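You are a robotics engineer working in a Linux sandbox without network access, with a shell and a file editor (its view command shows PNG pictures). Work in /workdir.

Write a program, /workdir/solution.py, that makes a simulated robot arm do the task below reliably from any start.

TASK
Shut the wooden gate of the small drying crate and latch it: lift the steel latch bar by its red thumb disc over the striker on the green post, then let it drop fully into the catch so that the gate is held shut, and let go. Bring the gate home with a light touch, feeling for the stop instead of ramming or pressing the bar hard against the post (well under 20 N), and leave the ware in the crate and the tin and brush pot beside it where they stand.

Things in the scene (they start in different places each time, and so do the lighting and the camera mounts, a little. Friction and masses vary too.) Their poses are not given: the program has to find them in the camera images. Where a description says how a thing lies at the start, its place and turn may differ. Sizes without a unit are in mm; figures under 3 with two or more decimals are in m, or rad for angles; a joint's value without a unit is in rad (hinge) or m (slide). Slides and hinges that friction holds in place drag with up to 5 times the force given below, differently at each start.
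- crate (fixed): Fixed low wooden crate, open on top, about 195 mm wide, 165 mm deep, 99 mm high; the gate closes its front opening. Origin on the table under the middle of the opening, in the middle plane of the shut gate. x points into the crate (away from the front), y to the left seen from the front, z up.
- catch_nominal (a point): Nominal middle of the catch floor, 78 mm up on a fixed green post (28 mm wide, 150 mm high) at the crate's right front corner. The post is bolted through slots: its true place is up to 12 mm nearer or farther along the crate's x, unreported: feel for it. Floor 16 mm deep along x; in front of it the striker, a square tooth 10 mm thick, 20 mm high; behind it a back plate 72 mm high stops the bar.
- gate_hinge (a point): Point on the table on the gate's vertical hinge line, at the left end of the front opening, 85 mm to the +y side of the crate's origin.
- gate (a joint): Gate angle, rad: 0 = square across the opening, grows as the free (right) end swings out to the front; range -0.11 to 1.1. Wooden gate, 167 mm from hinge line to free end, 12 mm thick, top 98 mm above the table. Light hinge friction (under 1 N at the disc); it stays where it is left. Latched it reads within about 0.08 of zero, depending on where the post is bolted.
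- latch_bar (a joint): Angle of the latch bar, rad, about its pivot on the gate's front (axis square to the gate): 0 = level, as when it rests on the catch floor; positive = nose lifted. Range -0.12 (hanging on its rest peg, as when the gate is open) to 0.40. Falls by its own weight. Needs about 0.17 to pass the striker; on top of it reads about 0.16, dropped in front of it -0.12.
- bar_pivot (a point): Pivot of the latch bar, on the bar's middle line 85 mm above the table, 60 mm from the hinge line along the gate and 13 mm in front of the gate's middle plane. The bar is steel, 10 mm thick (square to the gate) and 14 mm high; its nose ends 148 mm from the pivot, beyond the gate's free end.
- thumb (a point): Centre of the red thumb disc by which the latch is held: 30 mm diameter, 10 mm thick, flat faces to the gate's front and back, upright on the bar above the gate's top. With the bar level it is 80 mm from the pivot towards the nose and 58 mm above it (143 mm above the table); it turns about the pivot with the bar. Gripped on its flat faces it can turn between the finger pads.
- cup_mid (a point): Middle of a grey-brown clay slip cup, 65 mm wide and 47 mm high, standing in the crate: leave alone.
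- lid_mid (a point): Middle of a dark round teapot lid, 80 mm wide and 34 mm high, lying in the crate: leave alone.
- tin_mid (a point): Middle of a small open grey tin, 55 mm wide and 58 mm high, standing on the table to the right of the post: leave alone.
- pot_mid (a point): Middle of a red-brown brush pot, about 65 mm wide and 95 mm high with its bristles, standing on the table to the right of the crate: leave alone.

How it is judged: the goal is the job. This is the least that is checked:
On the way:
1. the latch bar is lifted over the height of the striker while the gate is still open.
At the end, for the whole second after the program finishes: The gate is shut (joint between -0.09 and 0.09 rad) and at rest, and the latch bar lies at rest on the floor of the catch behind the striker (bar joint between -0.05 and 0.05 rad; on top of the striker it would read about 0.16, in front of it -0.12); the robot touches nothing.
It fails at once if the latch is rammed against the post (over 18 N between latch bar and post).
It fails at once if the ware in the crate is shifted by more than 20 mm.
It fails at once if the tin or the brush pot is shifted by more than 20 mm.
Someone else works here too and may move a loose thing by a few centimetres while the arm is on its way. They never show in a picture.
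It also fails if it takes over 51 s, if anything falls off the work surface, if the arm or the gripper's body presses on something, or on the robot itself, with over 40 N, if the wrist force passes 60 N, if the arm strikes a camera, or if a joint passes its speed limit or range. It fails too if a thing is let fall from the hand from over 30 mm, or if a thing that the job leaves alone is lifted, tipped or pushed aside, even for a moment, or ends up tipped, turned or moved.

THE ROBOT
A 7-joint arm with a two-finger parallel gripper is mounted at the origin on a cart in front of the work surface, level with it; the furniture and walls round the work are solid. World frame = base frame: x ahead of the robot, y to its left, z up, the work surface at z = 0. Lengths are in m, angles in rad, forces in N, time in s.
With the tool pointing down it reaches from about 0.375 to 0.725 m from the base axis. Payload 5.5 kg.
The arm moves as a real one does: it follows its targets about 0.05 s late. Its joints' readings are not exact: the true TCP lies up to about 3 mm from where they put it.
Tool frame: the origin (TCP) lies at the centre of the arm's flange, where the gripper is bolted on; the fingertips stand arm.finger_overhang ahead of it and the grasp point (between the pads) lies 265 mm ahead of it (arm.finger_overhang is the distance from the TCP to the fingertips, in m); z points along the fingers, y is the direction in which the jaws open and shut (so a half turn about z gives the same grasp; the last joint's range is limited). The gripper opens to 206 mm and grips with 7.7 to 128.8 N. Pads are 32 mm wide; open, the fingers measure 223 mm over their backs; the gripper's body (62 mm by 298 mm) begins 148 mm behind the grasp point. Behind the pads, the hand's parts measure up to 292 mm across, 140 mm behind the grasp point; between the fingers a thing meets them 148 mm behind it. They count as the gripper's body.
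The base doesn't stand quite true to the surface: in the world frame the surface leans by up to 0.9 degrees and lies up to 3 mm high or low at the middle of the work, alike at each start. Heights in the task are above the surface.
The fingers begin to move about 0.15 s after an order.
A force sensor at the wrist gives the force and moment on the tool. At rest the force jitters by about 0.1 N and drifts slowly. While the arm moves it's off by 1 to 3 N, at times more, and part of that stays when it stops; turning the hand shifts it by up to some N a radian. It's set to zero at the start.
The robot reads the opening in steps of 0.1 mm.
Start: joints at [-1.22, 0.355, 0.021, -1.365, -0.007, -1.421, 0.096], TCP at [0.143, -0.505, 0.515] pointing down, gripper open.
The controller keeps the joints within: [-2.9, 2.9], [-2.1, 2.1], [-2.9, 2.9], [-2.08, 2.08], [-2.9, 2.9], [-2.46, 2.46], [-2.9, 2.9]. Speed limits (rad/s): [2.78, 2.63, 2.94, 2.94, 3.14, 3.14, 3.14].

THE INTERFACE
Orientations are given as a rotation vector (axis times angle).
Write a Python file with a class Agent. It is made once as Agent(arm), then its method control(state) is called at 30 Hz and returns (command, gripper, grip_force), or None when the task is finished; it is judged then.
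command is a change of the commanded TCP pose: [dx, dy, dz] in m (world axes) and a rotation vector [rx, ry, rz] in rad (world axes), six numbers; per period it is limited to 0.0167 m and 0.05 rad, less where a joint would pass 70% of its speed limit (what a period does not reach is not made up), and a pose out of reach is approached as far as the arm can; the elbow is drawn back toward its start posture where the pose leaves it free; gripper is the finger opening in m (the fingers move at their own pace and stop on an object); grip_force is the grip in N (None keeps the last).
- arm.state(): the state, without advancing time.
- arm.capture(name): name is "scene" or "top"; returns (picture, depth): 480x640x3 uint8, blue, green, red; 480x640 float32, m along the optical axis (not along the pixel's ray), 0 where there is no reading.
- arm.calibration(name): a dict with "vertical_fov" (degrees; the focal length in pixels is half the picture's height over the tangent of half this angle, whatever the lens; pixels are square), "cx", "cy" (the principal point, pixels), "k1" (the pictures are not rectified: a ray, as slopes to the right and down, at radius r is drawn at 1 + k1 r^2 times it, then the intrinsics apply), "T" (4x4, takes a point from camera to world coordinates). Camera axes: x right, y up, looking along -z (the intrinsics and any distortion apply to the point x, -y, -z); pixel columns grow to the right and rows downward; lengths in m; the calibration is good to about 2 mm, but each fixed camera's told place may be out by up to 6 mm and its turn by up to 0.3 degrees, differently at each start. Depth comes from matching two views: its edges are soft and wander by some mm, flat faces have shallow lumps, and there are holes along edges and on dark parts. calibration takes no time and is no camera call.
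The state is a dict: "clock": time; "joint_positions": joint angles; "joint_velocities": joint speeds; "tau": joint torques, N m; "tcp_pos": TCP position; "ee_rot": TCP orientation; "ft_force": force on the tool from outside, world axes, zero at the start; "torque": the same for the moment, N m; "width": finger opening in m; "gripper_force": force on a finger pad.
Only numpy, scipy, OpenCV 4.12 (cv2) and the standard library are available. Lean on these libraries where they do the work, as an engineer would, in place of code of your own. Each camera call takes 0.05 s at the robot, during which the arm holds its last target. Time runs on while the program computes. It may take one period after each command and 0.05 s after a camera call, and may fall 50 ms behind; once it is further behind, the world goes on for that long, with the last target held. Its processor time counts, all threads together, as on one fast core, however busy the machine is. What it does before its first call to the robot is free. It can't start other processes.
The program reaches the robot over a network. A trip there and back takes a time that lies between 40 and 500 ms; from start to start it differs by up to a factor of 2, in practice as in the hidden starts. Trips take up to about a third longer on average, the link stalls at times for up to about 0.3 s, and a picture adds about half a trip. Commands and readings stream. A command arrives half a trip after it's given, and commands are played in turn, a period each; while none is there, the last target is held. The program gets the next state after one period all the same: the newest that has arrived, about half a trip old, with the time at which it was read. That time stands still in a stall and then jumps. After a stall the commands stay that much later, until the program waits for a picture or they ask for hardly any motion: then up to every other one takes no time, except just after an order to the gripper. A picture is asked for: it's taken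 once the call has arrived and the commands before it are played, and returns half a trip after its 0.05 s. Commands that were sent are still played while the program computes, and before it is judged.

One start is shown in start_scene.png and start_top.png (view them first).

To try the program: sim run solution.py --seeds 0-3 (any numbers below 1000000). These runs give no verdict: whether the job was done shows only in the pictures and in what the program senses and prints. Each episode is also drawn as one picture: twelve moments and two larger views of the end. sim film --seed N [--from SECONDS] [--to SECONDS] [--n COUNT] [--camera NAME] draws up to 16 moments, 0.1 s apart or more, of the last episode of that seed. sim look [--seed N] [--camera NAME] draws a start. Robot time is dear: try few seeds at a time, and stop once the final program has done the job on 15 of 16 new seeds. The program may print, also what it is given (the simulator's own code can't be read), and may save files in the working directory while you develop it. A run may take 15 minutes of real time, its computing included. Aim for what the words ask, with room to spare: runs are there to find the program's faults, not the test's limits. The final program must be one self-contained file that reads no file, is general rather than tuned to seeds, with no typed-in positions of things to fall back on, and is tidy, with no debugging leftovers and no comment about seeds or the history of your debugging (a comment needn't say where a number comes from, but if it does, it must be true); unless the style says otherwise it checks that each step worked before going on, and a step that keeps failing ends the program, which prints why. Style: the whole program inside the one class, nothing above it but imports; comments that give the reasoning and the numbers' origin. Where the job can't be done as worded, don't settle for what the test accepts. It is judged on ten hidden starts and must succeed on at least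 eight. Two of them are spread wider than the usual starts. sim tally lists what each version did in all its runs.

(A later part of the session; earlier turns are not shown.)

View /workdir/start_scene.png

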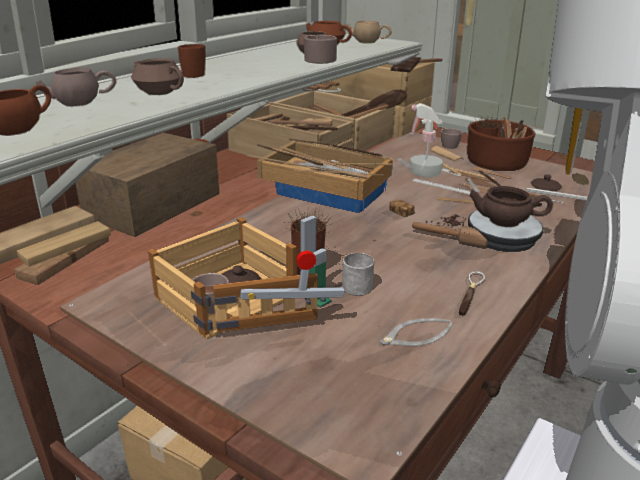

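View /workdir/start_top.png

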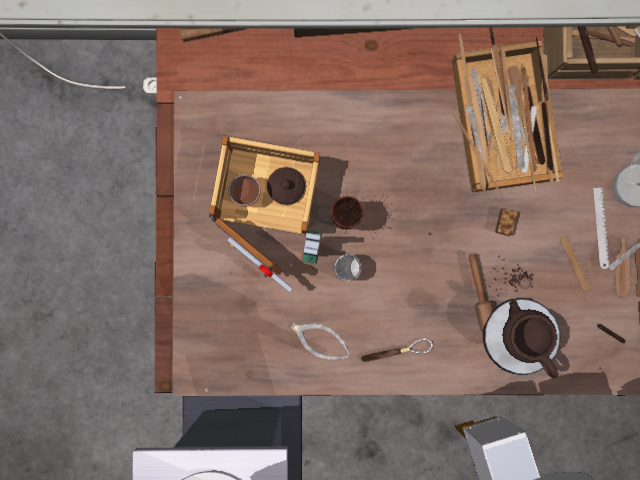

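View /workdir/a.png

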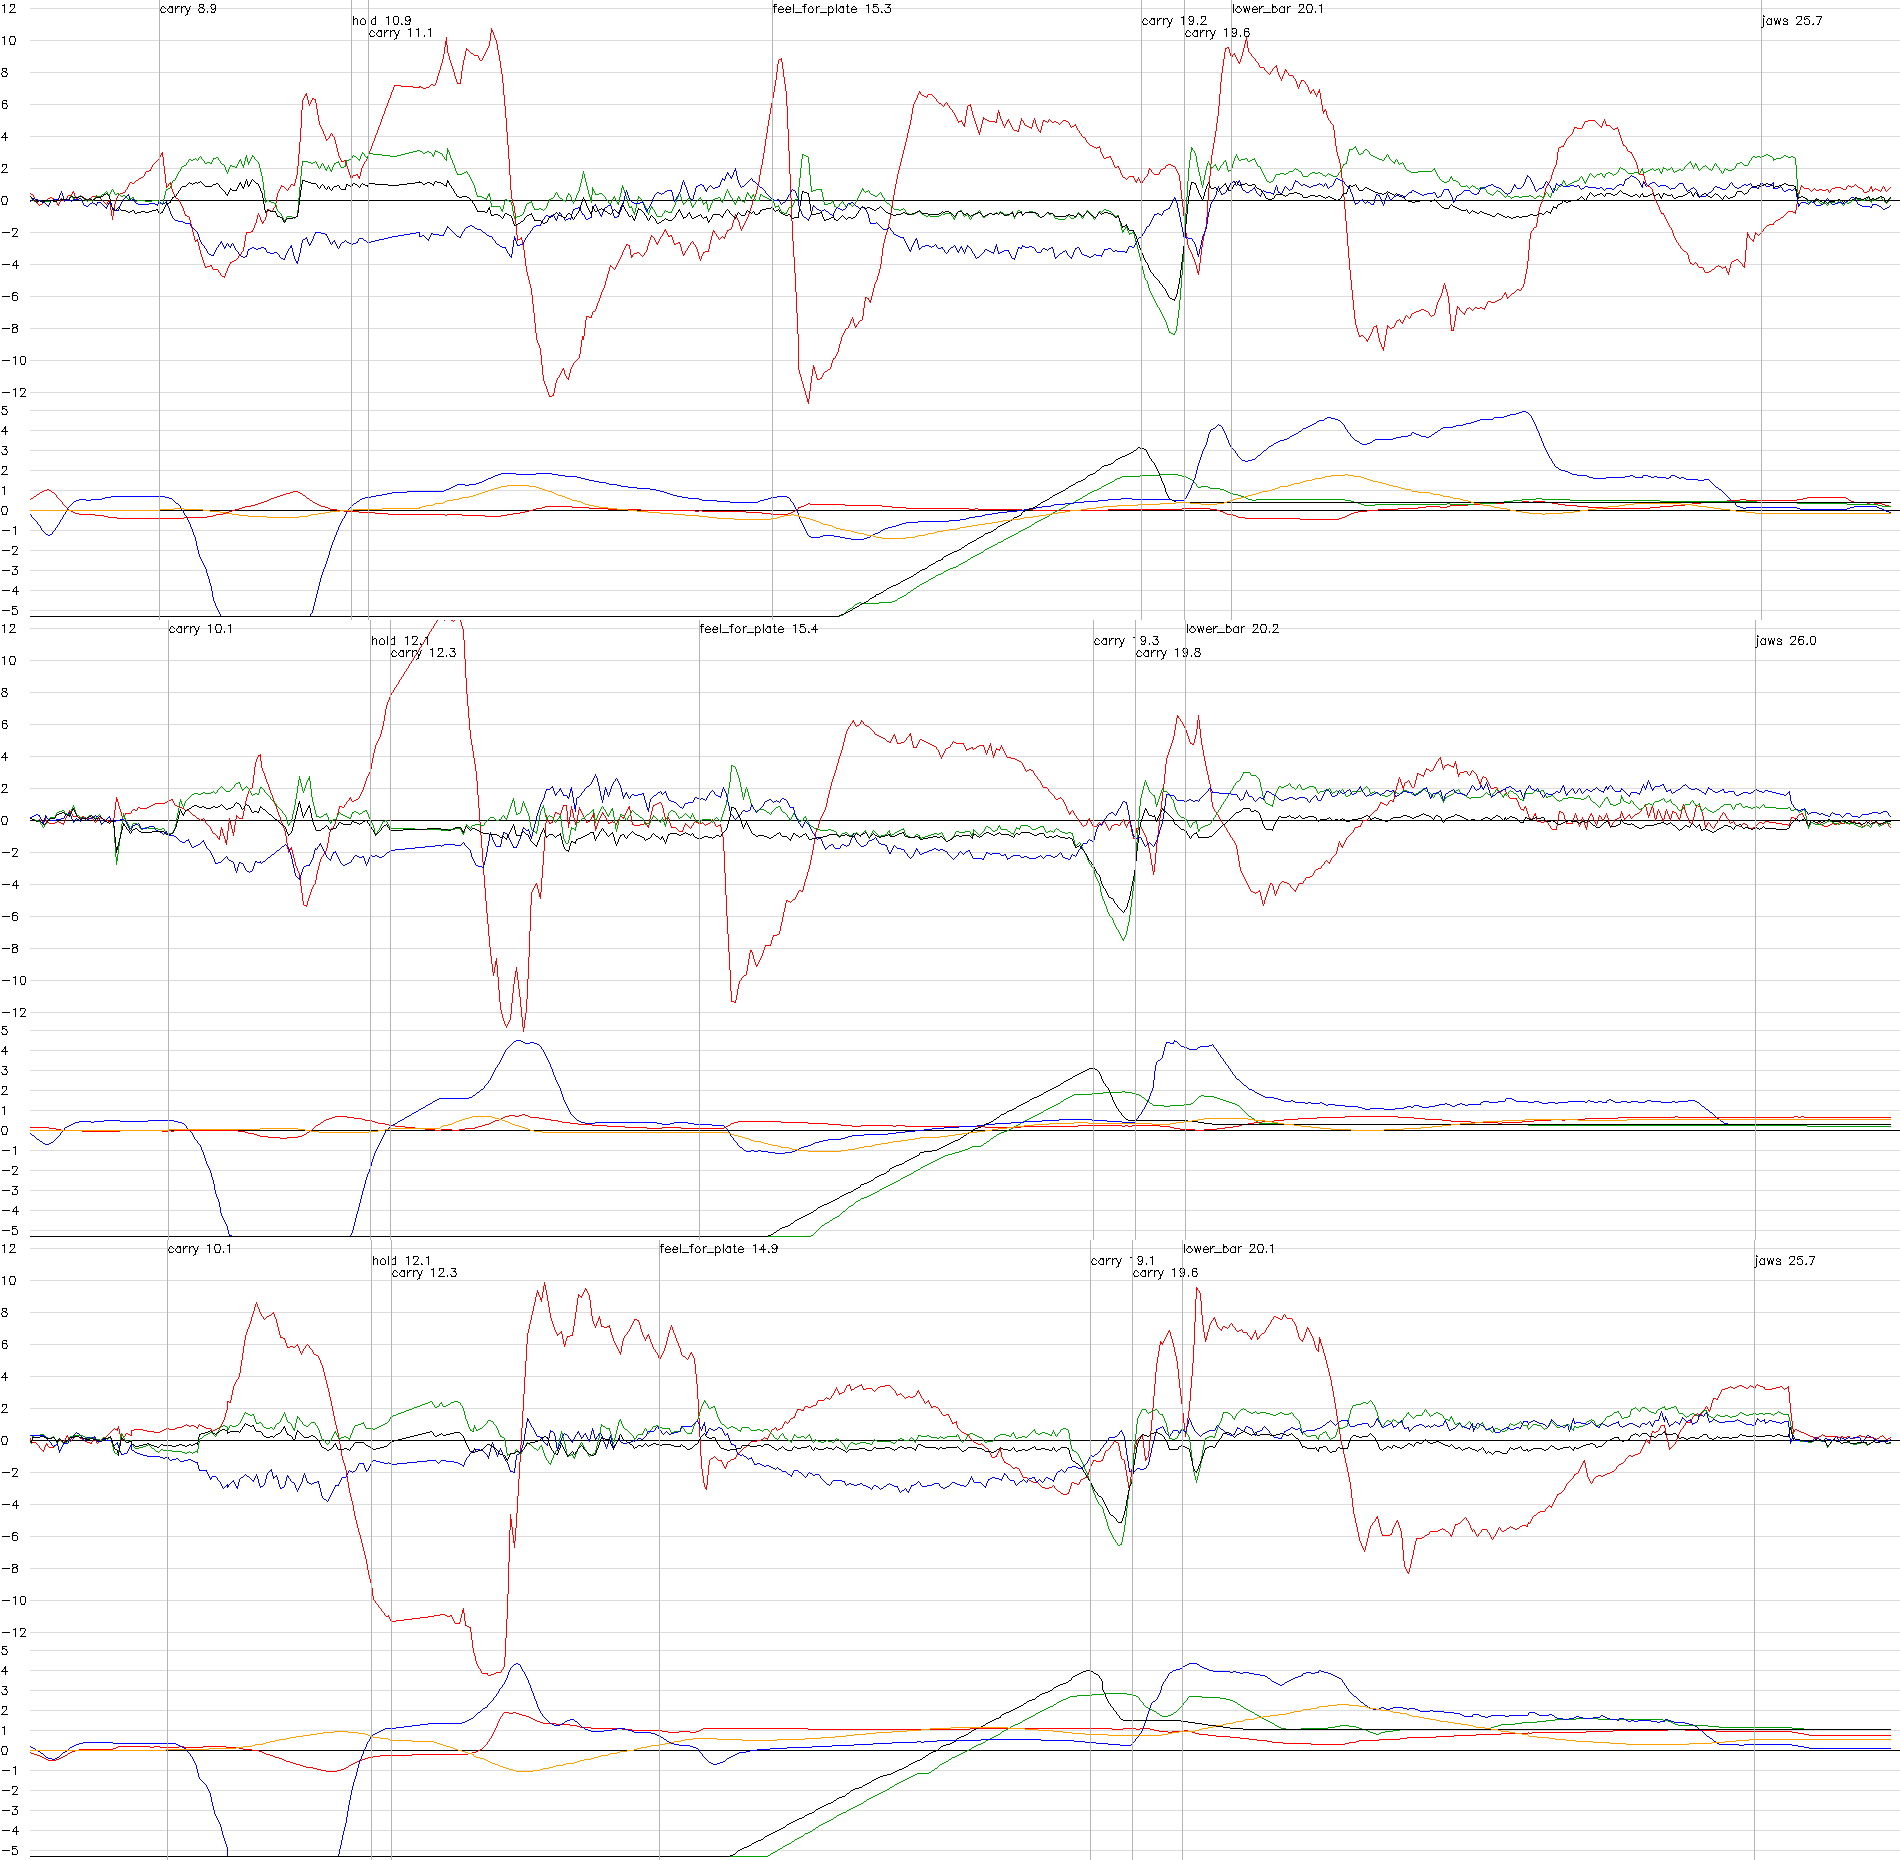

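```bash
cd /workdir; sim run solution.py --seeds 100-103 | grep -v drawn
```

```text
seed 100: ran (31.98 s, 0.16 s of it while the program computed)
  peaks (forces smoothed over 0.04 s; joint_speed as a share of its limit): {'wrist_N': 11.54, 'joint_speed': 0.19}
  printed:
    The gate is shut and latched: bar +1.8 mm from mid-catch and at -0.001 rad; hardest push 5.9 N at the post, hinge drag included.
seed 101: ran (33.67 s, 0.17 s of it while the program computed)
  peaks (forces smoothed over 0.04 s; joint_speed as a share of its limit): {'wrist_N': 15.71, 'joint_speed': 0.2}
  printed:
    The gate is shut and latched: bar +2.2 mm from mid-catch and at +0.004 rad; hardest push 4.8 N at the post, hinge drag included.
seed 102: ran (33.33 s, 0.15 s of it while the program computed)
  peaks (forces smoothed over 0.04 s; joint_speed as a share of its limit): {'wrist_N': 11.17, 'joint_speed': 0.2}
  printed:
    The gate is shut and latched: bar +0.8 mm from mid-catch and at +0.010 rad; hardest push 5.4 N at the post, hinge drag included.
seed 103: ran (32.12 s, 0.17 s of it while the program computed)
  peaks (forces smoothed over 0.04 s; joint_speed as a share of its limit): {'wrist_N': 11.2, 'joint_speed': 0.21}
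  printed:
    The gate is shut and latched: bar +0.3 mm from mid-catch and at -0.012 rad; hardest push 6.1 N at the post, hinge drag included.
4 run
```

```bash
cd /workdir; sim run solution.py --seeds 104-109 | grep -v drawn
```

```text
seed 104: ran (32.93 s, 0.13 s of it while the program computed)
  peaks (forces smoothed over 0.04 s; joint_speed as a share of its limit): {'wrist_N': 11.88, 'joint_speed': 0.2}
  printed:
    The gate is shut and latched: bar +2.1 mm from mid-catch and at +0.010 rad; hardest push 5.7 N at the post, hinge drag included.
seed 105: ran (33.2 s, 0.12 s of it while the program computed)
  peaks (forces smoothed over 0.04 s; joint_speed as a share of its limit): {'wrist_N': 13.97, 'joint_speed': 0.2}
  printed:
    The gate is shut and latched: bar +2.0 mm from mid-catch and at +0.006 rad; hardest push 4.4 N at the post, hinge drag included.
seed 106: ran (34.03 s, 0.15 s of it while the program computed)
  peaks (forces smoothed over 0.04 s; joint_speed as a share of its limit): {'wrist_N': 11.1, 'joint_speed': 0.21}
  printed:
    The gate is shut and latched: bar +2.8 mm from mid-catch and at -0.015 rad; hardest push 5.6 N at the post, hinge drag included.
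seed 107: ran (29.92 s, 0.12 s of it while the program computed)
  peaks (forces smoothed over 0.04 s; joint_speed as a share of its limit): {'wrist_N': 13.43, 'joint_speed': 0.19}
  printed:
    The gate is shut and latched: bar +2.8 mm from mid-catch and at +0.000 rad; hardest push 4.2 N at the post, hinge drag included.
seed 108: ran (32.1 s, 0.12 s of it while the program computed)
  peaks (forces smoothed over 0.04 s; joint_speed as a share of its limit): {'wrist_N': 13.37, 'joint_speed': 0.2}
  printed:
    The gate is shut and latched: bar +1.7 mm from mid-catch and at -0.011 rad; hardest push 5.2 N at the post, hinge drag included.
seed 109: ran (32.02 s, 0.12 s of it while the program computed)
  peaks (forces smoothed over 0.04 s; joint_speed as a share of its limit): {'wrist_N': 13.27, 'joint_speed': 0.2}
  printed:
    The gate is shut and latched: bar +2.1 mm from mid-catch and at +0.005 rad; hardest push 4.2 N at the post, hinge drag included.
6 run
```

```bash
cd /workdir; sim run solution.py --seeds 110-115 | grep -v drawn; sim tally; python3 - <<'E'
import cv2,glob,numpy as np
T=[]
for s in range(100,116):
    im=cv2.imread(sorted(glob.glob('pics/film_*_%d.png'%s))[-1])[675:,600:]
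    f=im.astype(int);m=(f[...,2]>70)&(f[...,2]>3*np.maximum(f[...,0],f[...,1]));m[:150]=0;m[:,400:]=0
    y,x=[int(np.median(v)) for v in np.nonzero(m)]
    t=cv2.resize(im[y-35:y+95,x-95:x+75],None,fx=2.9,fy=2.9,interpolation=cv2.INTER_CUBIC);cv2.putText(t,str(s),(5,20),0,.7,(0,255,255),2);T.append(t)
cv2.imwrite('a.png',np.vstack([np.hstack(T[i:i+4]) for i in range(0,16,4)]))
E
```

View /workdir/a.png

```text
seed 110: ran (31.42 s, 0.13 s of it while the program computed)
  peaks (forces smoothed over 0.04 s; joint_speed as a share of its limit): {'wrist_N': 15.66, 'joint_speed': 0.19}
  printed:
    The gate is shut and latched: bar +2.6 mm from mid-catch and at +0.005 rad; hardest push 5.0 N at the post, hinge drag included.
seed 111: ran (31.72 s, 0.14 s of it while the program computed)
  peaks (forces smoothed over 0.04 s; joint_speed as a share of its limit): {'wrist_N': 13.59, 'joint_speed': 0.25}
  printed:
    The gate is shut and latched: bar -0.7 mm from mid-catch and at +0.008 rad; hardest push 6.0 N at the post, hinge drag included.
seed 112: ran (32.42 s, 0.13 s of it while the program computed)
  peaks (forces smoothed over 0.04 s; joint_speed as a share of its limit): {'wrist_N': 15.02, 'joint_speed': 0.23}
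  printed:
    The gate is shut and latched: bar -0.2 mm from mid-catch and at +0.007 rad; hardest push 4.8 N at the post, hinge drag included.
seed 113: ran (32.31 s, 0.13 s of it while the program computed)
  peaks (forces smoothed over 0.04 s; joint_speed as a share of its limit): {'wrist_N': 14.24, 'joint_speed': 0.22}
  printed:
    The gate is shut and latched: bar +0.4 mm from mid-catch and at -0.002 rad; hardest push 6.4 N at the post, hinge drag included.
seed 114: ran (33.1 s, 0.1 s of it while the program computed)
  peaks (forces smoothed over 0.04 s; joint_speed as a share of its limit): {'wrist_N': 12.66, 'joint_speed': 0.21}
  printed:
    The gate is shut and latched: bar +2.5 mm from mid-catch and at +0.012 rad; hardest push 6.9 N at the post, hinge drag included.
seed 115: ran (32.26 s, 0.11 s of it while the program computed)
  peaks (forces smoothed over 0.04 s; joint_speed as a share of its limit): {'wrist_N': 14.38, 'joint_speed': 0.22}
  printed:
    The gate is shut and latched: bar +1.2 mm from mid-catch and at -0.005 rad; hardest push 5.8 N at the post, hinge drag included.
6 run
version 1, probe.py: 6 runs, on seeds 0-5; peak wrist force 0 N, highest fall 0 mm, largest shift of a thing to be left alone 0 mm
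version 2, probe2.py: 2 runs, on seeds 0-1; peak wrist force 2 N, highest fall 0 mm, largest shift of a thing to be left alone 0 mm
version 3, dev.py: 2 runs, on seeds 0-1; peak wrist force 19 N, highest fall 0 mm, largest shift of a thing to be left alone 0 mm
version 4, dev.py: 2 runs, on seeds 0-1; peak wrist force 24 N, highest fall 0 mm, largest shift of a thing to be left alone 0 mm
version 5, dev.py: 3 runs, on seeds 2-4; peak wrist force 15 N, highest fall 0 mm, largest shift of a thing to be left alone 0 mm
version 6, dev.py: 1 runs, on seeds 5; peak wrist force 18 N, highest fall 0 mm, largest shift of a thing to be left alone 0 mm
version 7, dev.py: 1 runs, on seeds 6; peak wrist force 17 N, highest fall 0 mm, largest shift of a thing to be left alone 0 mm
version 8, dev.py: 3 runs, on seeds 7-9; peak wrist force 15 N, highest fall 0 mm, largest shift of a thing to be left alone 0 mm
version 9, solution.py as it stands: 16 runs, on seeds 100-115; peak wrist force 16 N, highest fall 0 mm, largest shift of a thing to be left alone 0 mm
```

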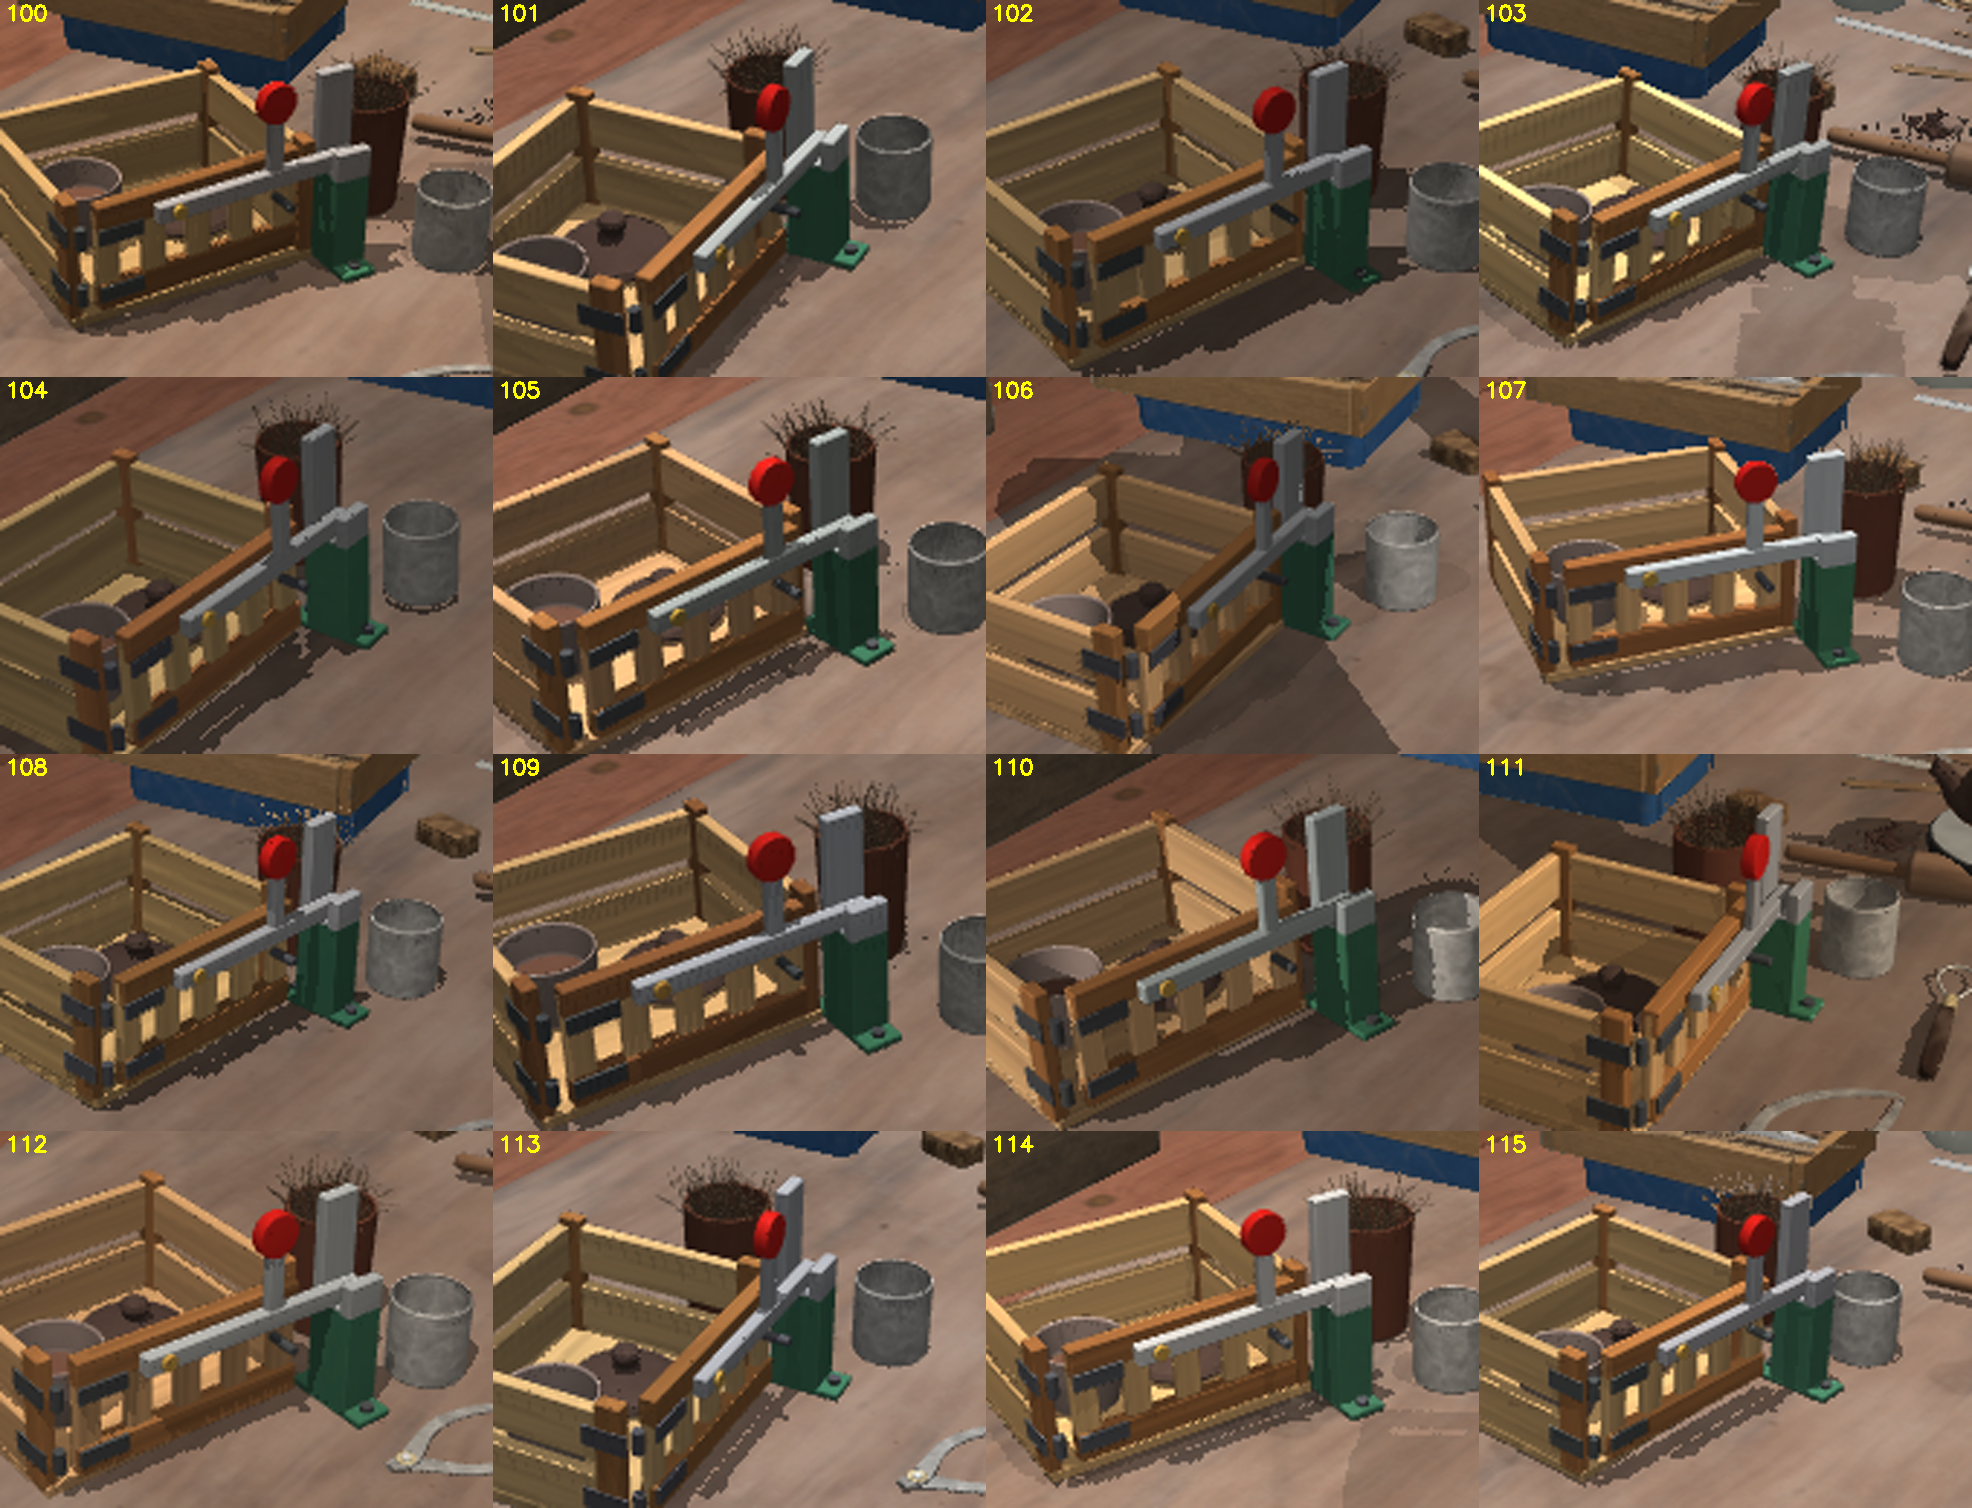

